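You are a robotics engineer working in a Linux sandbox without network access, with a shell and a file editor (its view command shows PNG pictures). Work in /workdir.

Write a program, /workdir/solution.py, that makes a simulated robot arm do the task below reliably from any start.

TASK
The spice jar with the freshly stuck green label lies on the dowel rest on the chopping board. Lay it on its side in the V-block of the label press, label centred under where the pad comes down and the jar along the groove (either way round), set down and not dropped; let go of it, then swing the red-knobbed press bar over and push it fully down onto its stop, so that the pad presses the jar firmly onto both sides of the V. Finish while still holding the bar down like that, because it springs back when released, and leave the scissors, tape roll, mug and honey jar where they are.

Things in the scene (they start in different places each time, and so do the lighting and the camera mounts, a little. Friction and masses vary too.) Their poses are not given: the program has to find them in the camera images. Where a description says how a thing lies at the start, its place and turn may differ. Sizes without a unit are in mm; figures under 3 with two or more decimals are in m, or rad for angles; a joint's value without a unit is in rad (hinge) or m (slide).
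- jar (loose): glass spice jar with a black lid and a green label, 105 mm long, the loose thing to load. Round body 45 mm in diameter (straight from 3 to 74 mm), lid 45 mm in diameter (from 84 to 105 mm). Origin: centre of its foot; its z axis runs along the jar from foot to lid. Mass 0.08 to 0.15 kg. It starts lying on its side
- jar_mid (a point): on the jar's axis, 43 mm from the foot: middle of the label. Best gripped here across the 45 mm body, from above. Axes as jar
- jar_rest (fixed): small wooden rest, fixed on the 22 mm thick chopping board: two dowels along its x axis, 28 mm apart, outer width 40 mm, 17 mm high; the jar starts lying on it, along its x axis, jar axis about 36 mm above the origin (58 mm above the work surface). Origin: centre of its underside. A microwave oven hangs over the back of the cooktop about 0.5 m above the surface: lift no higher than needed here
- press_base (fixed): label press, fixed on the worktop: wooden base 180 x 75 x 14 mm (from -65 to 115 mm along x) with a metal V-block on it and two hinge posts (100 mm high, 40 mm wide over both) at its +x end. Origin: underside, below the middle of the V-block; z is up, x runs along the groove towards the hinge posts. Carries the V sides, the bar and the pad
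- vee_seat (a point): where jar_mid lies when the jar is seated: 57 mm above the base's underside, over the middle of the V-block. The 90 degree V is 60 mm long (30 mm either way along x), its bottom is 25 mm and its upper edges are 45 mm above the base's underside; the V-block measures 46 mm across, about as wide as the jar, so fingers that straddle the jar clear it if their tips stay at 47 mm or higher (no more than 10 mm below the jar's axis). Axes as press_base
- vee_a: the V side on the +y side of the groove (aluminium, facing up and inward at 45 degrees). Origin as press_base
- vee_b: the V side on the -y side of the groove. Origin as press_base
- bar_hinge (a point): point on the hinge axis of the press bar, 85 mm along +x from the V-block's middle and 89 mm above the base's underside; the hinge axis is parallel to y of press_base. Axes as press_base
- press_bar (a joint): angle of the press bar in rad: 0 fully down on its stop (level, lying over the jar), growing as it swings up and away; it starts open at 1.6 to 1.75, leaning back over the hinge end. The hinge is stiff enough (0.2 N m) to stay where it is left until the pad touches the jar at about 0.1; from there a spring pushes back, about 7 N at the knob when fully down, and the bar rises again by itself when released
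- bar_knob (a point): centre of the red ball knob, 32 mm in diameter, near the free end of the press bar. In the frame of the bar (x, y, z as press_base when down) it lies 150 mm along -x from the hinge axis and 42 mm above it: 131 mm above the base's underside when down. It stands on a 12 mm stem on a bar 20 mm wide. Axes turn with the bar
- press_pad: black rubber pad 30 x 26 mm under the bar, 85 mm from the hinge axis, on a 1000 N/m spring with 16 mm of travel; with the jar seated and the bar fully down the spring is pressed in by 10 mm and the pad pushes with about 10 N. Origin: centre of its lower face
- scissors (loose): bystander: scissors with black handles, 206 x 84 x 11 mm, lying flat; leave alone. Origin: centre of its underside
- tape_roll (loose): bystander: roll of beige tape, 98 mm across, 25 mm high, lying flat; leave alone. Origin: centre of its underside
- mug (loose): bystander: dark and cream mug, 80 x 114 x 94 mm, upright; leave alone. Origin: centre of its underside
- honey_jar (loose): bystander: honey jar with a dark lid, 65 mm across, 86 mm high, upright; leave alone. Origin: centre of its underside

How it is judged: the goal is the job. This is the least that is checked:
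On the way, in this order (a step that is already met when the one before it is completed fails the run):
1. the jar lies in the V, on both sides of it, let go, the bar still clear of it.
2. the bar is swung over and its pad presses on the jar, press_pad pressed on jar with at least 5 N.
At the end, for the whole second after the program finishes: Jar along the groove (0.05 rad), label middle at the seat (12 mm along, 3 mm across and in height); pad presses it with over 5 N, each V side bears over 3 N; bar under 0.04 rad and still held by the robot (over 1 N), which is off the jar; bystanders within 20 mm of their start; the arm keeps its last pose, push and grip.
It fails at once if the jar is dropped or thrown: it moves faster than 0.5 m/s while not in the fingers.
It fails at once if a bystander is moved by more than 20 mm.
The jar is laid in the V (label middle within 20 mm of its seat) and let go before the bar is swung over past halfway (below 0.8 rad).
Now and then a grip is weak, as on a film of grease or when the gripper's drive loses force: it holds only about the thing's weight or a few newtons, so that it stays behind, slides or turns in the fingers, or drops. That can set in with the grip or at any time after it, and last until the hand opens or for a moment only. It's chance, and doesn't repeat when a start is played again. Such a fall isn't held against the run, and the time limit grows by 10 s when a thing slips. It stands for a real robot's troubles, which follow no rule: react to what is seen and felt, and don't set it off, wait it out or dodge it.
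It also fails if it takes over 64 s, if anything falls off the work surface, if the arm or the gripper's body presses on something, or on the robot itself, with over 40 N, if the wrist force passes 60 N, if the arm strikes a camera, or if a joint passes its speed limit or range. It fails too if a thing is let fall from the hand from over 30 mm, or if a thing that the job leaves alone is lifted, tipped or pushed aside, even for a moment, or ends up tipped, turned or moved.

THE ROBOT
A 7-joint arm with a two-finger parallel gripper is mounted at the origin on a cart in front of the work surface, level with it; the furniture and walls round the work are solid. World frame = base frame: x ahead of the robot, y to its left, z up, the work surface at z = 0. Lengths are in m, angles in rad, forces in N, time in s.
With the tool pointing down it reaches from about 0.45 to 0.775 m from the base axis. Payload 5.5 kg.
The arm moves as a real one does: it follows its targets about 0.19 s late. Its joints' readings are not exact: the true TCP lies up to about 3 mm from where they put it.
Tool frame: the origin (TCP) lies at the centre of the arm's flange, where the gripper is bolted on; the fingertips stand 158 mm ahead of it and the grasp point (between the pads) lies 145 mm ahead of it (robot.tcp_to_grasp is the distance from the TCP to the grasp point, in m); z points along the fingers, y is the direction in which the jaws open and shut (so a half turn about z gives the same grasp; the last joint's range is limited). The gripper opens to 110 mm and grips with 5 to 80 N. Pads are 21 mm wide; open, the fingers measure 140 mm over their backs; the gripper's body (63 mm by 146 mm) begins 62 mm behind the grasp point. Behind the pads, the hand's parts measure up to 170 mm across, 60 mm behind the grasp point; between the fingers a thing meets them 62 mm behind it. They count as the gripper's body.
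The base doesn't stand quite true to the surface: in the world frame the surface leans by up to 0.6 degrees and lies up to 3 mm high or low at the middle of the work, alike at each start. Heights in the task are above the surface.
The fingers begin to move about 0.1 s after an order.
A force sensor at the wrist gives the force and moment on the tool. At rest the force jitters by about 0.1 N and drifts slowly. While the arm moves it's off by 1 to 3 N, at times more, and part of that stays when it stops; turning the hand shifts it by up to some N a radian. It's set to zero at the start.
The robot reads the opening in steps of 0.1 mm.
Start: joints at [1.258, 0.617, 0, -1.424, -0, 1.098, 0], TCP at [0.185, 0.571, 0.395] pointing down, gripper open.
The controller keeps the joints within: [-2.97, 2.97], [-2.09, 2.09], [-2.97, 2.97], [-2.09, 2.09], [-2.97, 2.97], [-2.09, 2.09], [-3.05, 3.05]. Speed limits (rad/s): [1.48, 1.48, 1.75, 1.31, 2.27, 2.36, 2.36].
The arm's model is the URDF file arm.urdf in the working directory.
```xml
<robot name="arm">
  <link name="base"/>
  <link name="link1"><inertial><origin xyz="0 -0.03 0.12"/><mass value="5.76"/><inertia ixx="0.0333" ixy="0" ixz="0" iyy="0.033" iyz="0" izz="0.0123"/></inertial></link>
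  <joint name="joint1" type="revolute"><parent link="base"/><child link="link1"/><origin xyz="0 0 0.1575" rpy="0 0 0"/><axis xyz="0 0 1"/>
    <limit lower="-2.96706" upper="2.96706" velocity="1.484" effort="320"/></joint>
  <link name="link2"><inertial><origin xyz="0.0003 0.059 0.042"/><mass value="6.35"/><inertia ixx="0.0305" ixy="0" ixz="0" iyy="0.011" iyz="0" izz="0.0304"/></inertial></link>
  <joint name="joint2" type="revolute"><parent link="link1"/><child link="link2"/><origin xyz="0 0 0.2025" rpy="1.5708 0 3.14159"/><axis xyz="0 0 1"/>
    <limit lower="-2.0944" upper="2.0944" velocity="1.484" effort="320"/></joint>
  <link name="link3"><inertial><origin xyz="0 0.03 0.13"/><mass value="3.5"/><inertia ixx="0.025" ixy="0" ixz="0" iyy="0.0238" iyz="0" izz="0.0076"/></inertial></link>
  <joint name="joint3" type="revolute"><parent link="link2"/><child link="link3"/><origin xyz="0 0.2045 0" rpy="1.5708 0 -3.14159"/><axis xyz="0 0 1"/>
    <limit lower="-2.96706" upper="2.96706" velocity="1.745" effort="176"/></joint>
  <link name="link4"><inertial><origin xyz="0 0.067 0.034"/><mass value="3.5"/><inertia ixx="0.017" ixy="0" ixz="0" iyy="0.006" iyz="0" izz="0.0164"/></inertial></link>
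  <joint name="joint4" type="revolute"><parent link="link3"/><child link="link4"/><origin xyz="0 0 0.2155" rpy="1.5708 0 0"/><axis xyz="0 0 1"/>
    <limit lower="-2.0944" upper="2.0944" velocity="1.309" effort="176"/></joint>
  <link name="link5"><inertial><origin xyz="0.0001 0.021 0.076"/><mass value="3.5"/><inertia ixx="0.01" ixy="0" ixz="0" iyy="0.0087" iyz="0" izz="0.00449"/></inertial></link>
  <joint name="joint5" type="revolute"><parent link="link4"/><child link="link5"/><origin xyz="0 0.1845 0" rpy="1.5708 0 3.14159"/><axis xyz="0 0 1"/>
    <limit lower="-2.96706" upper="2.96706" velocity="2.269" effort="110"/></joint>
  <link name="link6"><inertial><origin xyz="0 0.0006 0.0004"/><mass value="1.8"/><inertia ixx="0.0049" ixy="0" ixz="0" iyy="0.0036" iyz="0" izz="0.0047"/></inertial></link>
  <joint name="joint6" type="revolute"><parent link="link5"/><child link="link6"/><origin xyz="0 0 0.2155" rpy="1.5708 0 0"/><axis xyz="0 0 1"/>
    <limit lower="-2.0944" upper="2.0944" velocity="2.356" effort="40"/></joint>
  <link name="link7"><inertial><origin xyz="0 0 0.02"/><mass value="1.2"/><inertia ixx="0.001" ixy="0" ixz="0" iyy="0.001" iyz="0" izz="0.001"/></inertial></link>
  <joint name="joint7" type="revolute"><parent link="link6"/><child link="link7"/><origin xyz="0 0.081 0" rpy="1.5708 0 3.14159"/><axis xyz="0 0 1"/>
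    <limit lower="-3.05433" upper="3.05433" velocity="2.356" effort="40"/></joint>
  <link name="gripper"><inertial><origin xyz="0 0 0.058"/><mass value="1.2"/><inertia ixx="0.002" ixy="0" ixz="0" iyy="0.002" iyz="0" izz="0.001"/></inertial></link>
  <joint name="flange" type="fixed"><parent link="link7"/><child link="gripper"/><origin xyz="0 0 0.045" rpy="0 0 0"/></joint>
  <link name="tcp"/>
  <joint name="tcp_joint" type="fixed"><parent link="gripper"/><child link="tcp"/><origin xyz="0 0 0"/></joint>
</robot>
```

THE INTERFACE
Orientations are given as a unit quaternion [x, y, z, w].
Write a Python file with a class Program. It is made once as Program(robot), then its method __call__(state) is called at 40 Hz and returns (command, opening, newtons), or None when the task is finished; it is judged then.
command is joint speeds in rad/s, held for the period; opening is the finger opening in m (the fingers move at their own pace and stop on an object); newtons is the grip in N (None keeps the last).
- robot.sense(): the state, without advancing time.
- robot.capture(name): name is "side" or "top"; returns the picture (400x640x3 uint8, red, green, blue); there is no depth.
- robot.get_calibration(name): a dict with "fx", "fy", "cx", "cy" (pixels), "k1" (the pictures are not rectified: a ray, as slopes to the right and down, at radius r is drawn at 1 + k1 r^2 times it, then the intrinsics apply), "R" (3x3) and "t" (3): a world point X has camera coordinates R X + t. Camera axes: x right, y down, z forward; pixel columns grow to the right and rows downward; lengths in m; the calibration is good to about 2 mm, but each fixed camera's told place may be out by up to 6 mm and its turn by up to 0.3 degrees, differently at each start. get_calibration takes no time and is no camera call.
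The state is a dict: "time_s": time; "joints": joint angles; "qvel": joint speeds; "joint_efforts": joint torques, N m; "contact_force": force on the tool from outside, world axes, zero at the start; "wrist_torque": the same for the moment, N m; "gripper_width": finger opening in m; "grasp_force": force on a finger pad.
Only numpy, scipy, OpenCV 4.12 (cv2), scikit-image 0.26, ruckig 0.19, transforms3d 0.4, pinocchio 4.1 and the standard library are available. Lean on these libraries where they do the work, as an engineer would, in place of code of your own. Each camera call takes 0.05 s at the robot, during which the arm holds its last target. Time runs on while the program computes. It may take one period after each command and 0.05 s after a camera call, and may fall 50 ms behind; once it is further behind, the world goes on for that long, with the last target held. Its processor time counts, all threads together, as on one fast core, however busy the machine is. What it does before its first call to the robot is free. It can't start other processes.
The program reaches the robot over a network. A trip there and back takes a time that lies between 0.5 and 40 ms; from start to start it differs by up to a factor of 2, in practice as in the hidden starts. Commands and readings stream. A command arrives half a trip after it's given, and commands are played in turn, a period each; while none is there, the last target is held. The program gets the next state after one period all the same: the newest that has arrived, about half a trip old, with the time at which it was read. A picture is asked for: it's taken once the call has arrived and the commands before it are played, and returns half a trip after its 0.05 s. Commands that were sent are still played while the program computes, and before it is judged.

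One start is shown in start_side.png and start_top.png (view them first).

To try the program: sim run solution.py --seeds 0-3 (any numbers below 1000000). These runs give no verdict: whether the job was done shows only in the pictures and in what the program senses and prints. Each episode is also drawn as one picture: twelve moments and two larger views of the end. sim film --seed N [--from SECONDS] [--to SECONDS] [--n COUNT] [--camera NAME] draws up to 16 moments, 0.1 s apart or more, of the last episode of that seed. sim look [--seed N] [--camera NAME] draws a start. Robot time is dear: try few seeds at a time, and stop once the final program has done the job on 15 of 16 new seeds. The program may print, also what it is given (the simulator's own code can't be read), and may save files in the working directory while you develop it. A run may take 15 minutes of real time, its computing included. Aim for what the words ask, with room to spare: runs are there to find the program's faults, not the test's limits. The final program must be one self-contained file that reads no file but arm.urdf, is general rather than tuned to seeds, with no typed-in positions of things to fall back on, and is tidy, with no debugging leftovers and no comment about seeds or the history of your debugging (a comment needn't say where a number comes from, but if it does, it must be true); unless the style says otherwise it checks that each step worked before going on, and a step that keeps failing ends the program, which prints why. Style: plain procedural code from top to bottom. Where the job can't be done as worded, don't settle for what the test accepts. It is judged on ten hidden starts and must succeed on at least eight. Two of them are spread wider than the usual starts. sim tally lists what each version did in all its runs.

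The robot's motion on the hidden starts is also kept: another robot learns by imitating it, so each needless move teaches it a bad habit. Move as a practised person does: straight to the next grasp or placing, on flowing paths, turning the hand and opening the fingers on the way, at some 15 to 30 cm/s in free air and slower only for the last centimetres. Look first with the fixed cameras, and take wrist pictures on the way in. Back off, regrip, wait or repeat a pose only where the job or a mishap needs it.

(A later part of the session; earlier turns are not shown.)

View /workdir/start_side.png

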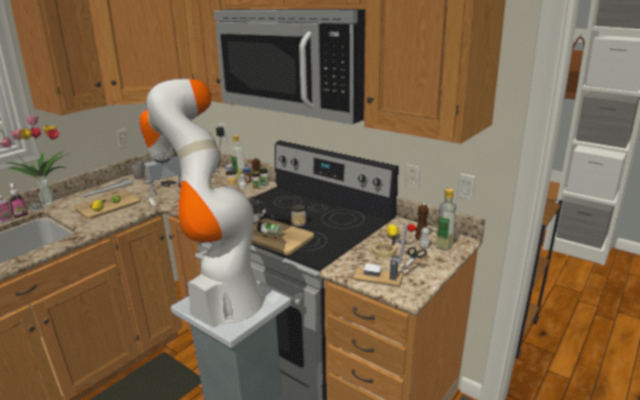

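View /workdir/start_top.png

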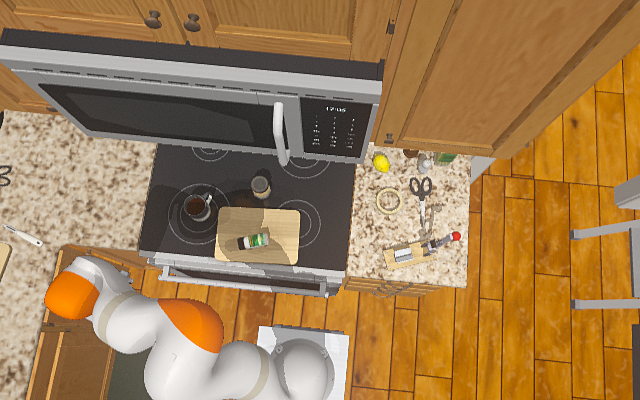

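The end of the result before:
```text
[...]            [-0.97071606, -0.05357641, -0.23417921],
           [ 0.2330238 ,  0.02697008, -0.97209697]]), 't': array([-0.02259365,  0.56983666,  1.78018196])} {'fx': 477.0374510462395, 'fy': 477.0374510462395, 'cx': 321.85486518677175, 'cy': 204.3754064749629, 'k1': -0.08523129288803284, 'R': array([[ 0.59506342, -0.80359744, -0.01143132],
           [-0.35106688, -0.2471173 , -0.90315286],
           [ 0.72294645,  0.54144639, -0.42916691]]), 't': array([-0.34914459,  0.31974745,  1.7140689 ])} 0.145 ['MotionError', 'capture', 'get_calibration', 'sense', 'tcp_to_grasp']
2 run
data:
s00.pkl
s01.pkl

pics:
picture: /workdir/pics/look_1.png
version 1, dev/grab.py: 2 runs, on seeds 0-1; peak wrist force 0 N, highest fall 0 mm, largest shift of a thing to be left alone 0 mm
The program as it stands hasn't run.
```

```bash
cd /workdir; cat > dev/grab.py <<'E'
import numpy as np, pickle, time, os
class Program:
    def __init__(s, robot):
        s.r=robot
        d={'state':robot.sense()}
        for n in ('top','side'):
            d[n]=[robot.capture(n) for _ in range(3)]
            d[n+'_cal']=robot.get_calibration(n)
        k='%06d'%(abs(d['top_cal']['t'][0])*1e6)
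        pickle.dump(d,open('data/t%s.pkl'%k,'wb'))
        print(k)
    def __call__(s,st): return None
E
mv data/s01.pkl data/seed0.pkl; mv data/s00.pkl data/seed1.pkl
sim run dev/grab.py --seeds 2-13 > dev/o.txt; python3 - <<'E'
import re,os
t=open('dev/o.txt').read()
for s,k in re.findall(r'seed (\d+):.*?printed:\s+(\d+)',t,re.S): os.rename(f'data/t{k}.pkl',f'data/seed{s}.pkl')
E
ls data
cat > dev/mont.py <<'E'
import pickle,cv2,numpy as np
D=[pickle.load(open(f'data/seed{i}.pkl','rb')) for i in range(14)]
t=[cv2.resize(d['top'][0][140:310,150:500],None,fx=1.6,fy=1.6,interpolation=cv2.INTER_CUBIC) for d in D[:12]]
cv2.imwrite('dev/m.png',np.vstack([np.hstack(t[i:i+3]) for i in range(0,12,3)])[...,::-1])
d=D[0]
print(np.std(d['top'][0].astype(float)-d['top'][1])/1.414,np.std(d['side'][0].astype(float)-d['side'][1])/1.414)
up=lambda a:cv2.resize(a,None,fx=7,fy=7,interpolation=cv2.INTER_CUBIC)
cv2.imwrite('dev/z.png',np.vstack([np.hstack([up(d['top'][0][195:285,210:320]),up(d['top'][0][195:285,370:480])]),np.hstack([up(d['side'][0][185:275,230:340]),up(d['side'][0][205:295,335:445])])])[...,::-1])
E
python3 dev/mont.py
```

View /workdir/dev/m.png

View /workdir/dev/z.png

```text
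seed0.pkl
seed1.pkl
seed10.pkl
seed11.pkl
seed12.pkl
seed13.pkl
seed2.pkl
seed3.pkl
seed4.pkl
seed5.pkl
seed6.pkl
seed7.pkl
seed8.pkl
seed9.pkl
2.2266717021843716 1.3229312420257096
```

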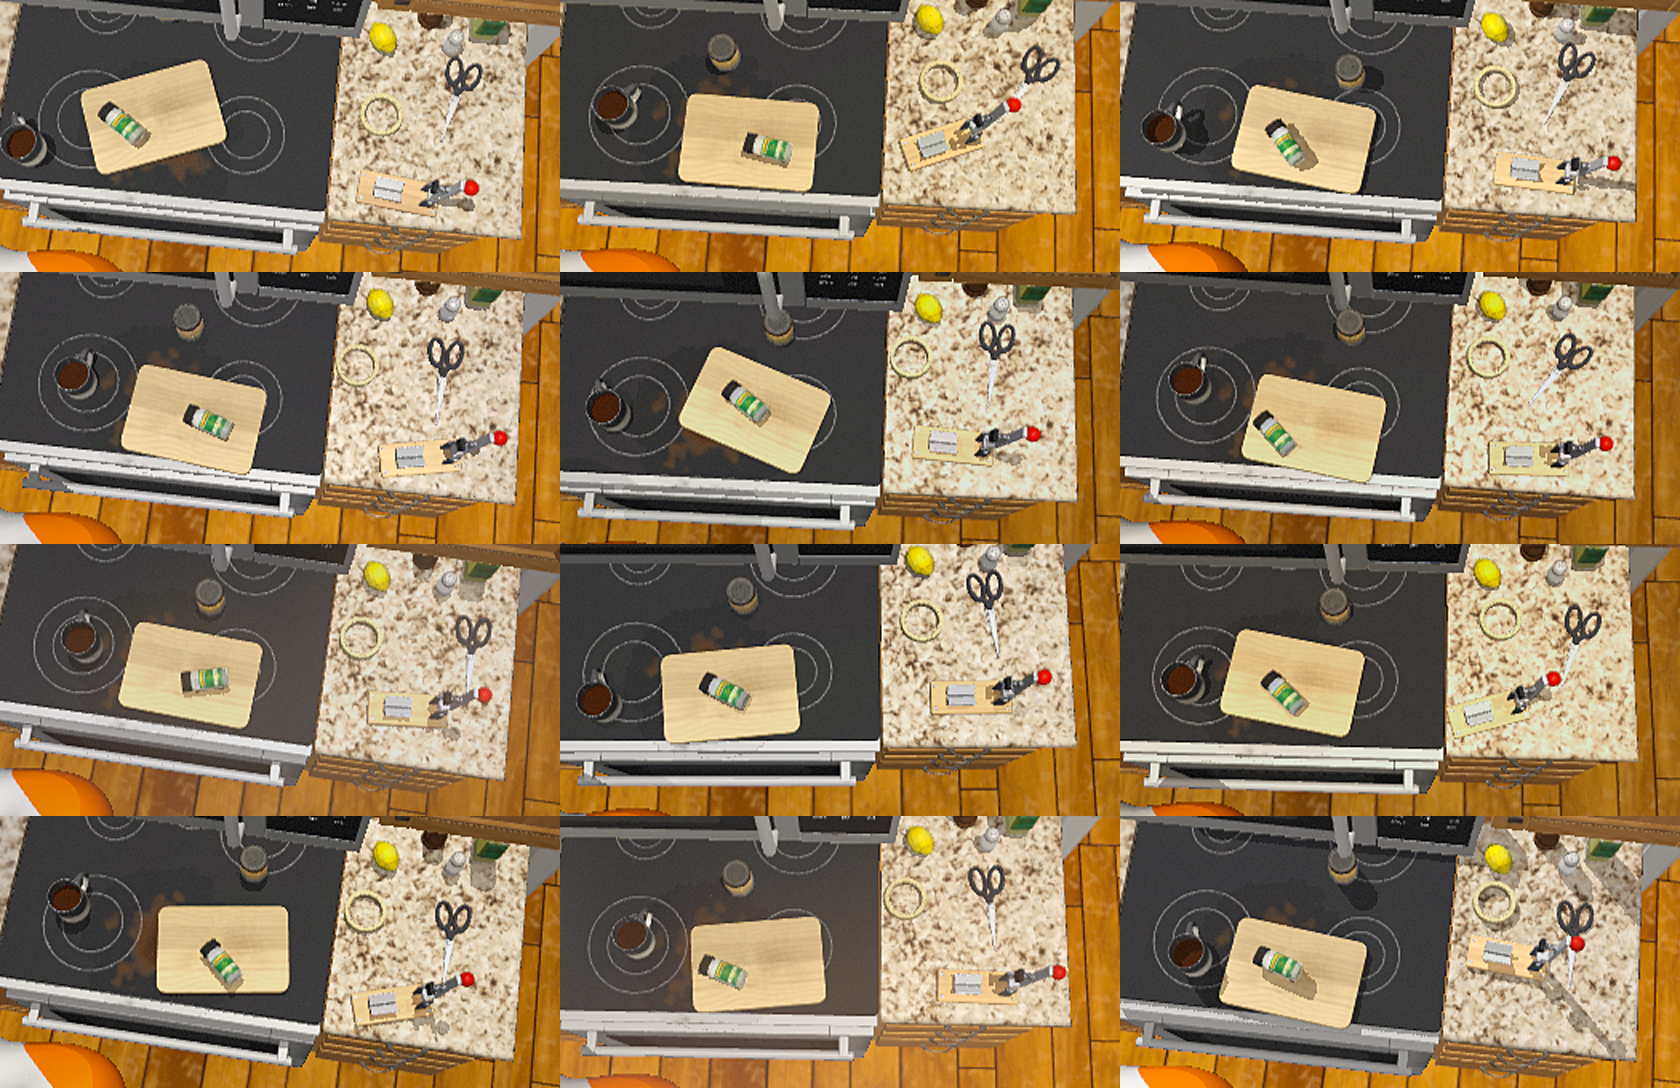

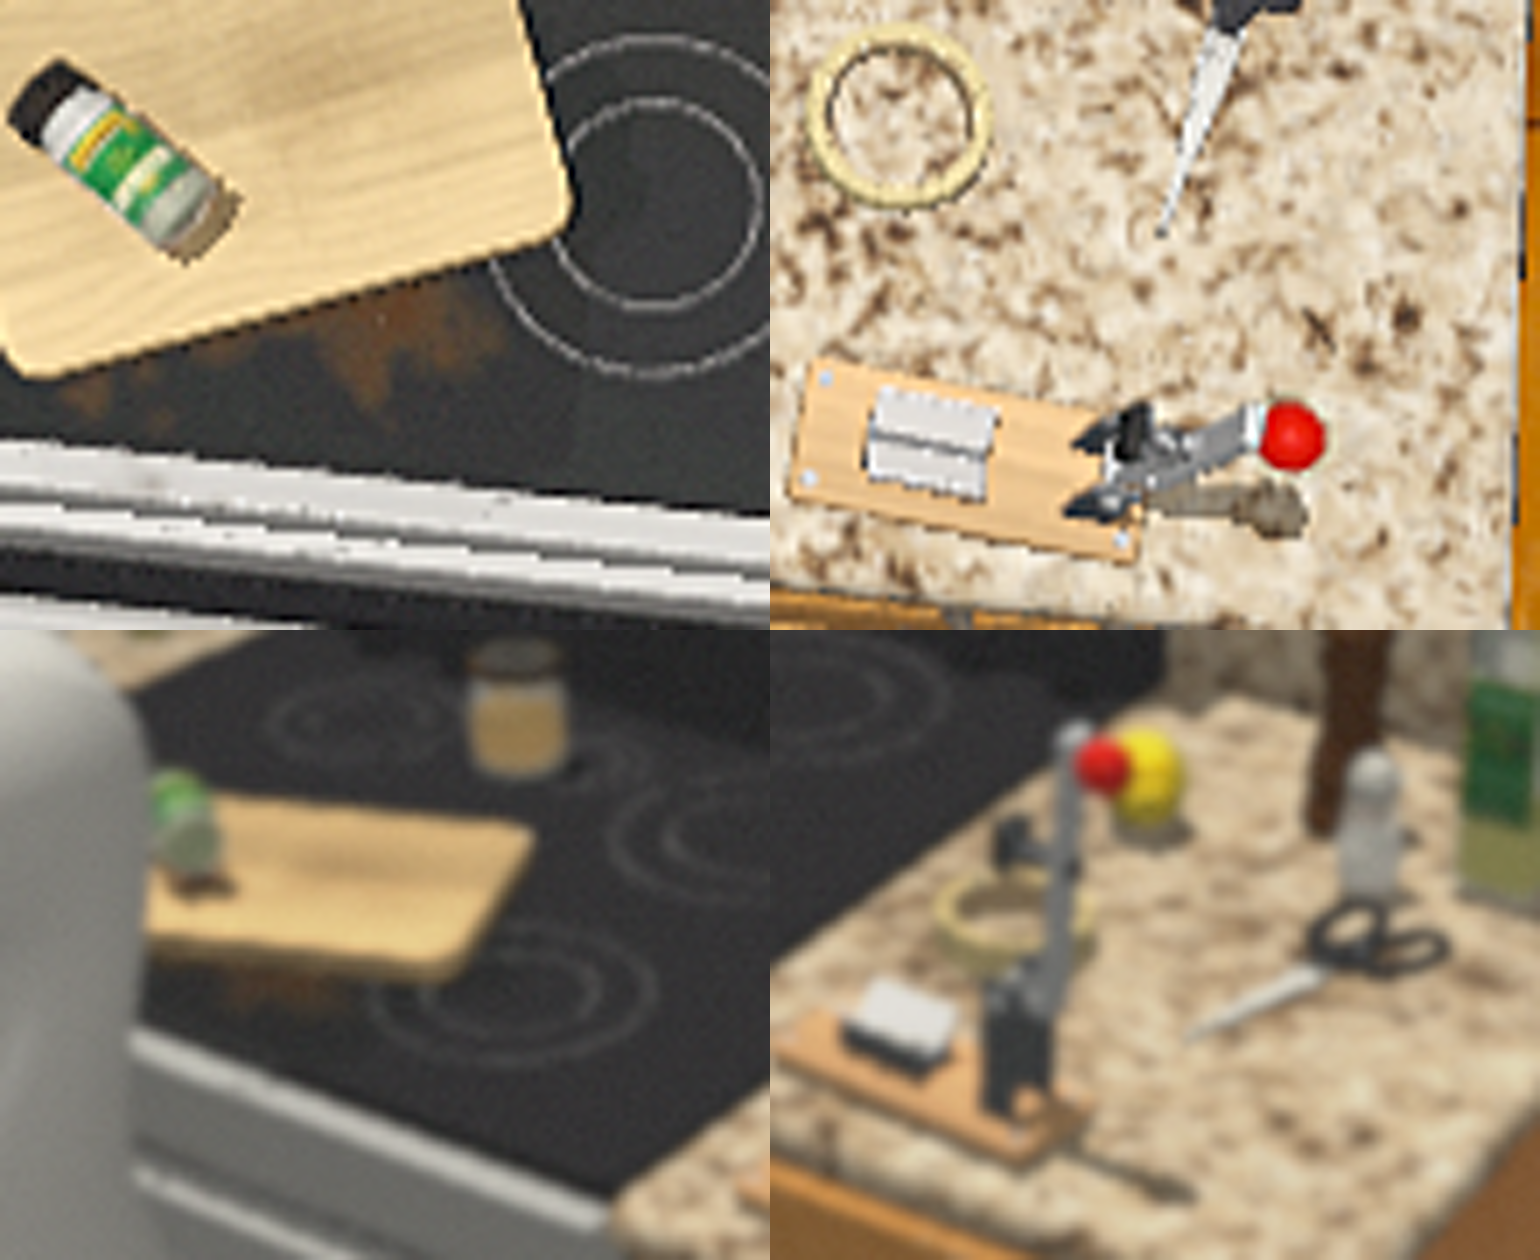

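```bash
cd /workdir; cat > dev/lib.py <<'E'
import pickle,cv2,numpy as np
def load(i): return pickle.load(open(f'/workdir/data/seed{i}.pkl','rb'))
def proj(c,X):
    P=np.asarray(X)@np.array(c['R']).T+c['t']; s=P[...,:2]/P[...,2:]
    s=s*(1+c['k1']*(s**2).sum(-1,keepdims=True))
    return s*[c['fx'],c['fy']]+[c['cx'],c['cy']]
def ortho(img,c,x0,x1,y0,y1,z,res):
    X,Y=np.meshgrid(np.arange(x1,x0,-res),np.arange(y1,y0,-res),indexing='ij')
    uv=proj(c,np.stack([X,Y,X*0+z],-1)).astype(np.float32)
    return cv2.remap(img,uv[...,0],uv[...,1],cv2.INTER_CUBIC)
E
cat > dev/err.py <<'E'
from lib import *
D=[load(i) for i in range(14)]
for n in ('top','side'):
    O=[ortho(np.mean(d[n],0).astype(np.float32),d[n+'_cal'],.35,1.1,-.65,.55,0,.002) for d in D]
    med=np.median(O,0).astype(np.float32)
    cv2.imwrite(f'med_{n}.png',np.clip(med,0,255)[...,::-1])
    hp=lambda a:(lambda g:g-cv2.GaussianBlur(g,(0,0),6))(a.mean(2))
    E=[]
    for o in O:
        sl=np.s_[190:320,420:540]
        r=cv2.matchTemplate(hp(o)[178:332,408:552],hp(O[2])[sl],cv2.TM_CCOEFF_NORMED)
        r=cv2.resize(r,None,fx=5,fy=5,interpolation=cv2.INTER_CUBIC);i=np.unravel_index(r.argmax(),r.shape)
        E.append([-(i[0]-62)*.4,-(i[1]-62)*.4,r.max()])
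    E=np.array(E);E[:,:2]-=E[:,:2].mean(0);print(n,E.round(1),E.std(0))
cv2.imwrite('m.png',cv2.resize(np.vstack([cv2.imread('med_top.png'),cv2.imread('med_side.png')]),None,fx=1.5,fy=1.5))
E
cd dev; python3 err.py
cat > z.py <<'E'
from lib import *
up=lambda a:cv2.resize(a,None,fx=8,fy=8,interpolation=cv2.INTER_NEAREST)
T=[]
for i in range(14):
    d=load(i);im=d['top'][0].astype(int)
    g=im[...,1]-np.maximum(im[...,0],im[...,2]);g[:190]=0
    g=cv2.blur(g.clip(0).astype(np.float32),(11,11));v,u=np.unravel_index(g.argmax(),g.shape)
    T.append(up(d['top'][0][v-22:v+22,u-24:u+24]))
cv2.imwrite('z.png',np.vstack([np.hstack(T[i:i+4]) for i in range(0,12,4)])[...,::-1])
E
python3 z.py
```

View /workdir/dev/m.png

View /workdir/dev/z.png

```text
top [[  1.9  -1.9   0.6]
 [ -5.3   9.3   0.4]
 [  6.3   0.9   1. ]
 [  0.7  -8.3   0.4]
 [-10.1   0.9   0.4]
 [ -3.7  -0.7   0.4]
 [  3.5  -4.3   0.4]
 [  6.3   0.9   0.4]
 [ -1.7  -3.9   0.4]
 [  7.1   0.1   0.4]
 [ -1.3   4.5   0.4]
 [-10.1  -1.5   0.4]
 [ -0.1   3.7   0.3]
 [  5.9  -0.3   0.4]] [5.55051018 4.06969888 0.16745546]
side [[-12.1  -5.3   0.4]
 [ -4.1  -9.3   0.3]
 [ 12.3  10.7   1. ]
 [  1.9 -13.7   0.4]
 [  1.5  35.9   0.4]
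 [-12.1  13.5   0.6]
 [ 37.5  -8.1   0.2]
 [  7.9  -0.1   0.5]
 [ -4.5 -13.7   0.3]
 [-12.1   2.3   0.2]
 [ -6.5 -13.7   0.3]
 [  9.9   6.7   0.3]
 [ -8.1   1.9   0.2]
 [-12.1  -6.9   0.7]] [13.2405068  13.17523961  0.21369311]
[ WARN:0@1.007] global loadsave.cpp:1063 imwrite_ Unsupported depth image for selected encoder is fallbacked to CV_8U.
```

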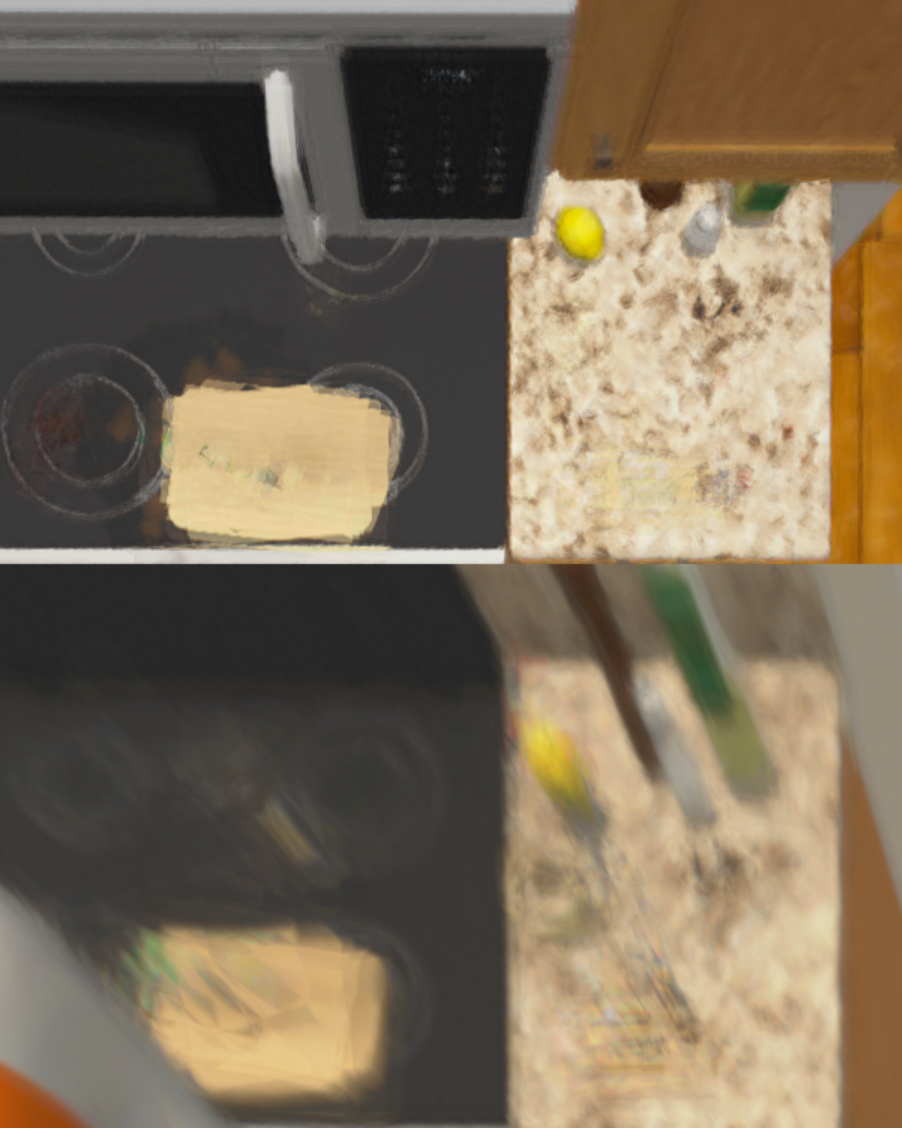

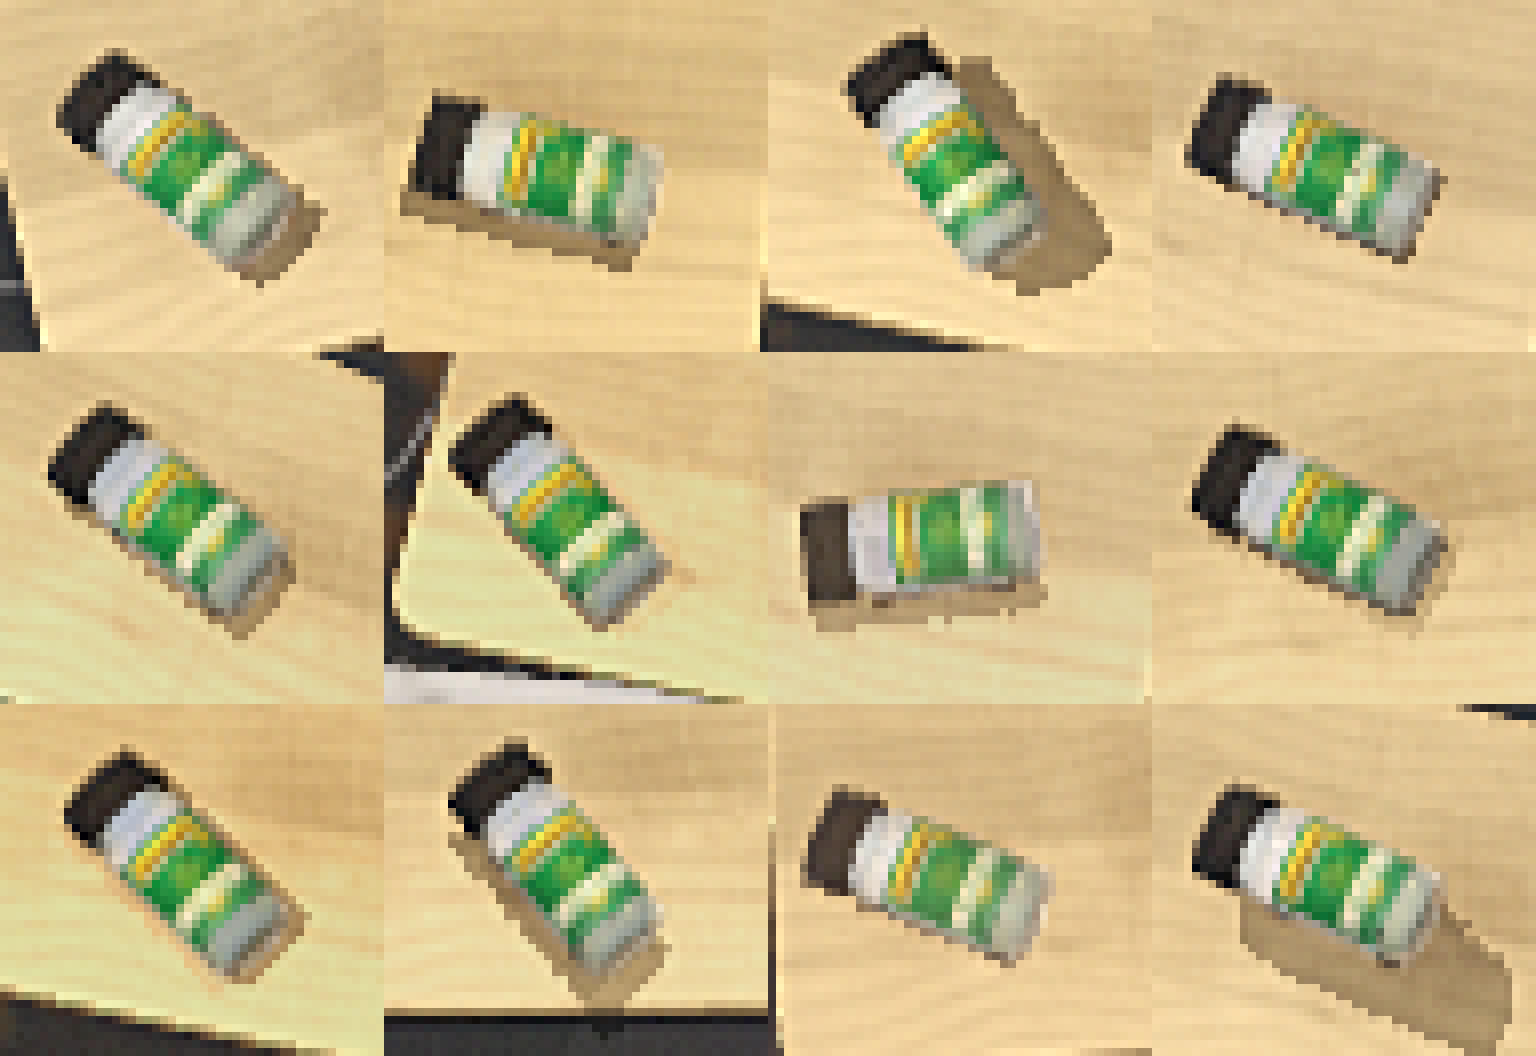

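```bash
cd /workdir/dev; cat > vis.py <<'E'
import numpy as np, cv2
from scipy.spatial.transform import Rotation
UP=np.array([0,0,1.])
def rot(axis,a): return Rotation.from_euler(axis,a).as_matrix()
def project(cam, points):
    p = np.asarray(points) @ cam["R"].T + cam["t"]
    s = p[..., :2] / p[..., 2:]
    s = s * (1 + cam["k1"] * (s ** 2).sum(-1, keepdims=True))
    return s * (cam["fx"], cam["fy"]) + (cam["cx"], cam["cy"])
def eye(cam): return -cam["R"].T @ cam["t"]
def ray(cam,uv):
    d=(np.asarray(uv,float)-(cam["cx"],cam["cy"]))/(cam["fx"],cam["fy"]); s=d
    for _ in range(6): s=d/(1+cam["k1"]*(s@s))
    v=cam["R"].T@np.append(s,1); return v/np.linalg.norm(v)
def on_plane(cam,uv,z):
    o,v=eye(cam),ray(cam,uv); return o+v*(z-o[2])/v[2]
def box(x0,x1,y0,y1,z0,z1):
    return np.array([(x,y,z) for x in (x0,x1) for y in (y0,y1) for z in (z0,z1)])*1e-3
RING=np.array([(np.cos(a),np.sin(a)) for a in np.arange(20)*np.pi/10])
BALL=np.array([(c*np.cos(b),s*np.cos(b),np.sin(b)) for c,s in RING for b in np.linspace(-1.4,1.4,9)])
JAR_BANDS=[(0,18),(18,27),(27,36),(36,57),(57,68),(68,84),(84,105)]
def jar_parts(p,cam):
    R=rot("z",p[3])@rot("y",p[4])
    parts=[np.array([(x-43,22.5*c,22.5*s) for x in b for c,s in RING])*1e-3@R.T+p[:3] for b in JAR_BANDS]
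    order=list(enumerate(parts))
    return order if (eye(cam)-p[:3])@R[:,0]>0 else order[::-1]
HINGE=np.array([.085,0,.089]);KNOB=np.array([-.15,0,.042])
def press_parts(p,cam):
    R=rot("z",p[3]);B=rot("y",p[4])
    e=(eye(cam)-p[:3])@R
    side=np.sign(e[1])
    def face(s): return np.array([(x,y*s,z) for x in (-30,30) for y,z in ((0,25),(20,45),(23,45))])*1e-3
    def post(s): return box(73,97,12*s,20*s,14,100)
    def half(s): return np.vstack([face(s),box(-30,30,0,23*s,14,14)])
    bar=lambda a:a@B.T+HINGE
    parts=[(0,box(-65,115,-37.5,37.5,0,14)),(1,box(-65,115,-37.5,37.5,14,14)),
      (2,box(-30,30,-23,23,14,25)),(2,half(-side)),(3,face(-side)),(2,half(side)),
      (4,face(side) if e[2]>abs(e[1]) else box(-30,30,20*side,23*side,45,45)),
      (5,post(-side)),(6,bar(box(-100,-70,-13,13,-19.5,-11))),(7,bar(box(-165,8,-10,10,4,16))),(5,post(side)),(8,bar(KNOB+.016*BALL))]
    return [(k,a@R.T+p[:3]) for k,a in parts]
SS=4
def paint(cam,parts,window,colours,ground):
    u0,v0,w,h=window
    canvas=np.empty((h*SS,w*SS,3),np.float32);canvas[:]=ground
    for k,pts in parts:
        uv=((project(cam,pts)-(u0,v0)+.5)*SS-.5)*16
        cv2.fillConvexPoly(canvas,cv2.convexHull(uv.round().astype(np.int32)),[float(c) for c in colours[k]],cv2.LINE_8,4)
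    return cv2.GaussianBlur(cv2.resize(canvas,(w,h),interpolation=cv2.INTER_AREA),(0,0),cam["blur"])
def fit(cam,image,model,pose,free,rounds=6,dbg=None):
    pose=np.array(pose,float)
    parts=model(pose,cam);n=max(k for k,_ in parts)+1
    uv=project(cam,np.vstack([a for _,a in parts]))
    u0,v0=np.maximum(uv.min(0).astype(int)-7,0);u1,v1=np.minimum(uv.max(0).astype(int)+8,image.shape[1::-1])
    window=(u0,v0,u1-u0,v1-v0)
    seen=cv2.GaussianBlur(image[v0:v1,u0:u1].astype(np.float32),(0,0),.6)
    for _ in range(rounds):
        parts=model(pose,cam)
        cover=np.dstack([paint(cam,parts,window,np.eye(n,n+2)[:,i:i+3],0) for i in range(0,n,3)])
        near=cv2.dilate((cover.sum(2)>.5).astype(np.uint8),np.ones((5,5)))>0
        A=np.column_stack([cover[near][:,:n],1-cover[near].sum(1)]);y=seen[near]
        col=np.linalg.solve(A.T@A+.05*np.eye(n+1),A.T@y+.05*y.mean(0))
        r=y-A@col
        W=np.linalg.cholesky(np.linalg.inv(np.cov(r.T)+9*np.eye(3)))
        r=r@W;w=1/np.sqrt(1+(r**2).sum(1,keepdims=True)/4)
        J=np.column_stack([(w*((paint(cam,model(pose+d,cam),window,col,col[n])-paint(cam,model(pose-d,cam),window,col,col[n]))[near]@W)).ravel()/2 for d in free])
        step=np.linalg.solve(J.T@J+.5*np.eye(len(free)),J.T@(w*r).ravel())
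        pose+=np.clip(1.3*step,-3,3)@free
        if abs(step).max()<.08: break
    if dbg is not None: dbg.append((seen,paint(cam,model(pose,cam),window,col,col[n]),_))
    return pose,col,1-((y-A@col)**2).sum()/((y-y.mean(0))**2).sum()
def rgb(im): return np.moveaxis(im.astype(np.float32),-1,0)
def sample(cam,ch,pts):
    uv=project(cam,pts).astype(np.float32)
    return cv2.remap(ch,uv[...,0],uv[...,1],cv2.INTER_LINEAR)
def blobs(mask,lo,hi):
    n,_,st,c=cv2.connectedComponentsWithStats(mask.astype(np.uint8))
    return [c[i] for i in range(1,n) if lo<=st[i,4]<=hi]
def red(im):
    r,g,b=rgb(im);return (r>2.2*np.maximum(g,b))&(r>70)&(g-b<.15*r)
def guess_press(cam,im):
    r,g,b=rgb(im);sat=(r-b)/(r+b+20);lum=(r+g+b)/765
    yaws=np.arange(0,2*np.pi,.02);R=rot("z",yaws[:,None])
    vee=np.array([(x,y,38) for x in (-22,-8,8,22) for y in (-14,14)])*1e-3
    wood=np.array([(x,y,14) for x in (-50,-25,0,25,50) for y in (-32,0,32) if y or abs(x)>40])*1e-3
    best=None
    for uv in blobs(red(im),25,200):
        for a in (1.6,1.675,1.75):
            k=HINGE+rot("y",a)@KNOB;K=on_plane(cam,uv,k[2])
            if not .35<np.hypot(*K[:2])<.95 or K[0]<.2: continue
            at=lambda p:(p-k)@R.transpose(0,2,1)+K
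            s=sample(cam,sat,at(wood)).mean(1)-sample(cam,sat,at(wood)).std(1)-abs(sample(cam,sat,at(vee))).mean(1)+.2*sample(cam,lum,at(vee)).mean(1)
            i=s.argmax()
            if best is None or s[i]>best[0]: best=(s[i],np.r_[K-R[i]@k,yaws[i],a])
    return best
def guess_jar(cam,im,z):
    r,g,b=rgb(im);green=np.clip((g-np.maximum(r,b))/(g+30),0,None);lum=(r+g+b)/765
    yaws=np.arange(0,2*np.pi,.05);R=rot("z",yaws[:,None])
    best=None
    gb=cv2.GaussianBlur(green,(0,0),3)
    for uv in blobs(gb>.07,15,500):
        M=on_plane(cam,uv,z+.02)
        if not .3<np.hypot(*M[:2])<.85 or M[0]<.25: continue
        at=lambda xs,ch:sample(cam,ch,np.array([(x,y,0) for x in xs for y in (-10,0,10)])*1e-3@R.transpose(0,2,1)+M).mean(1)
        s=at((28,33),lum)-at((47,54),lum)+at((-20,0,8),green)-2*at((30,35,-35),green)
        i=s.argmax()
        if best is None or s[i]>best[0]: best=(s[i],np.r_[M[:2],z,yaws[i],0])
    return best
E
cat > t.py <<'E'
from lib import load
from vis import *
import time
T=[];U=[];S=[]
up=lambda a,w,h,f:cv2.resize(cv2.copyMakeBorder(np.clip(a,0,255).astype(np.uint8),0,h,0,w,0)[:h,:w],None,fx=f,fy=f,interpolation=cv2.INTER_CUBIC)
for i in range(14):
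    d=load(i);c=dict(d['top_cal'],blur=.7);im=d['top'][0];cs=dict(d['side_cal'],blur=1.2)
    t=time.time();g=guess_press(c,im);dbg=[]
    p,col,q=fit(c,im,press_parts,g[1],np.diag([.0015,.0015,0,.015,.015])[[0,1,3,4]],8,dbg);t1=time.time()
    gj=guess_jar(c,im,.058);j,col,qj=fit(c,im,jar_parts,gj[1],np.diag([.0015,.0015,0,.04,0])[[0,1,3]],8,dbg);t2=time.time()
    free=np.vstack([np.c_[cs['R'][:2]*.002,np.zeros((2,2))],[0,0,0,.02,0],[0,0,0,0,.02]])
    ps,col,qs=fit(cs,d['side'][0],press_parts,p,free,10,dbg)
    print(i,round(g[0],2),p.round(3),round(q,2),((p-g[1])*1e3).round(),dbg[0][2],'%.2f'%(t1-t),'|',round(gj[0],2),j.round(3),round(qj,2),((j-gj[1])*1e3).round(),'%.2f'%(t2-t1),'|',((ps-p)*1e3).round(),round(qs,2))
    T.append(np.vstack([np.hstack([up(dbg[0][k],100,72,4),up(dbg[1][k],48,72,4),up(dbg[2][k],70,72,4)]) for k in (0,1)]))
cv2.imwrite('z.png',np.vstack([np.hstack(T[i:i+2]) for i in range(0,4,2)])[...,::-1])
E
OMP_NUM_THREADS=1 python3 t.py
python3 - <<'E'
from lib import *
d=load(2)
cv2.imwrite('m.png',np.vstack([cv2.resize(d['side'][0][60:200,200:520],None,fx=4,fy=4),cv2.resize(d['top'][0][60:200,200:520],None,fx=4,fy=4)])[...,::-1])
E
```

View /workdir/dev/z.png

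View /workdir/dev/m.png

```text
0 0.38 [ 0.431 -0.257  0.     4.616  1.626] 0.73 [-2.  4.  0. 16. 26.] 3 0.09 | 0.84 [0.508 0.332 0.058 0.983 0.   ] 0.77 [   3.    1.    0. -167.    0.] 0.05 | [ -7.   3. -10.  40.  -8.] 0.62
1 0.38 [ 0.48  -0.225  0.     5.08   1.722] 0.64 [-2.  6.  0.  0. 47.] 4 0.12 | 0.84 [0.447 0.122 0.058 1.399 0.   ] 0.78 [  3.   2.   0. -51.   0.] 0.04 | [  9. -16.  -5.  43. -26.] 0.59
2 0.36 [ 0.453 -0.301  0.     4.657  1.725] 0.64 [-1.  6.  0. 17. 50.] 4 0.09 | 0.77 [0.46  0.228 0.058 0.689 0.   ] 0.61 [  3.   1.   0. -61.   0.] 0.04 | [ -2.   4.   3.   1. -32.] 0.68
3 0.34 [ 0.428 -0.321  0.     4.902  1.721] 0.72 [-2.  6.  0.  2. 46.] 3 0.09 | 0.87 [0.449 0.12  0.058 1.274 0.   ] 0.83 [  3.   2.   0. -76.   0.] 0.05 | [ -0.  -2.  -2.   8. -39.] 0.7
4 0.32 [ 0.457 -0.256  0.     4.646  1.758] 0.75 [-2.  0.  0.  6.  8.] 2 0.07 | 0.75 [0.519 0.172 0.058 0.948 0.   ] 0.85 [   4.    2.    0. -152.    0.] 0.04 | [  2.  -5.  -4.  16. -30.] 0.68
5 0.32 [ 0.422 -0.292  0.     4.752  1.703] 0.66 [ 1.  3.  0. -8. 28.] 3 0.08 | 0.78 [0.426 0.242 0.058 0.805 0.   ] 0.89 [   3.    3.    0. -145.    0.] 0.06 | [  1.  -1.   1.   9. -38.] 0.67
6 0.32 [ 0.48  -0.305  0.     4.799  1.685] 0.65 [-0.  0.  0. -1. 10.] 3 0.08 | 0.68 [0.478 0.118 0.058 1.849 0.   ] 0.77 [  2.   3.   0. -51.   0.] 0.05 | [  1.   1.   4.  13. -29.] 0.73
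7 0.37 [ 0.469 -0.301  0.     4.721  1.63 ] 0.71 [-0.  4.  0.  1. 30.] 2 0.06 | 0.86 [0.468 0.207 0.058 1.121 0.   ] 0.83 [   3.    2.    0. -179.    0.] 0.05 | [ -5.   3.  -5.  23. -47.] 0.64
8 0.31 [ 0.443 -0.203  0.     5.     1.642] 0.66 [-2.  5.  0.  0. 42.] 3 0.08 | 0.73 [0.468 0.223 0.058 0.826 0.   ] 0.86 [   4.    1.    0. -124.    0.] 0.05 | [  4.  -9.  -5.  55. -30.] 0.63
9 0.34 [ 0.437 -0.252  0.     4.997  1.694] 0.68 [-0.  2.  0. -3. 19.] 2 0.11 | 0.77 [0.465 0.107 0.058 0.849 0.   ] 0.76 [   3.    2.    0. -151.    0.] 0.08 | [-11.   8.  -8.  57. -23.] 0.55
10 0.38 [ 0.437 -0.317  0.     4.683  1.771] 0.62 [-1.  2.  0.  3. 21.] 3 0.10 | 0.82 [0.45  0.214 0.058 1.21  0.   ] 0.88 [  3.   1.   0. -40.   0.] 0.04 | [ -2.   0.  -3.  26. -31.] 0.72
11 0.35 [ 0.544 -0.235  0.     4.639  1.614] 0.6 [-1.  3.  0. 19. 14.] 3 0.09 | 0.88 [0.46  0.231 0.058 1.253 0.   ] 0.76 [   3.    1.    0. -197.    0.] 0.05 | [  3.   1.   7.  17. -14.] 0.53
12 0.37 [ 0.536 -0.235  0.     4.696  1.75 ] 0.57 [-2. -0.  0. 16. -0.] 3 0.07 | 0.89 [0.48  0.208 0.058 1.299 0.   ] 0.83 [   3.    2.    0. -101.    0.] 0.04 | [ -5.   3.  -5.  59. -48.] 0.52
13 0.37 [ 0.435 -0.307  0.     4.737  1.74 ] 0.67 [-2.  8.  0. 17. 65.] 4 0.09 | 0.8 [0.48  0.279 0.058 1.665 0.   ] 0.82 [   3.    3.    0. -135.    0.] 0.05 | [ -4.  -2. -10.  31. -40.] 0.7
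```

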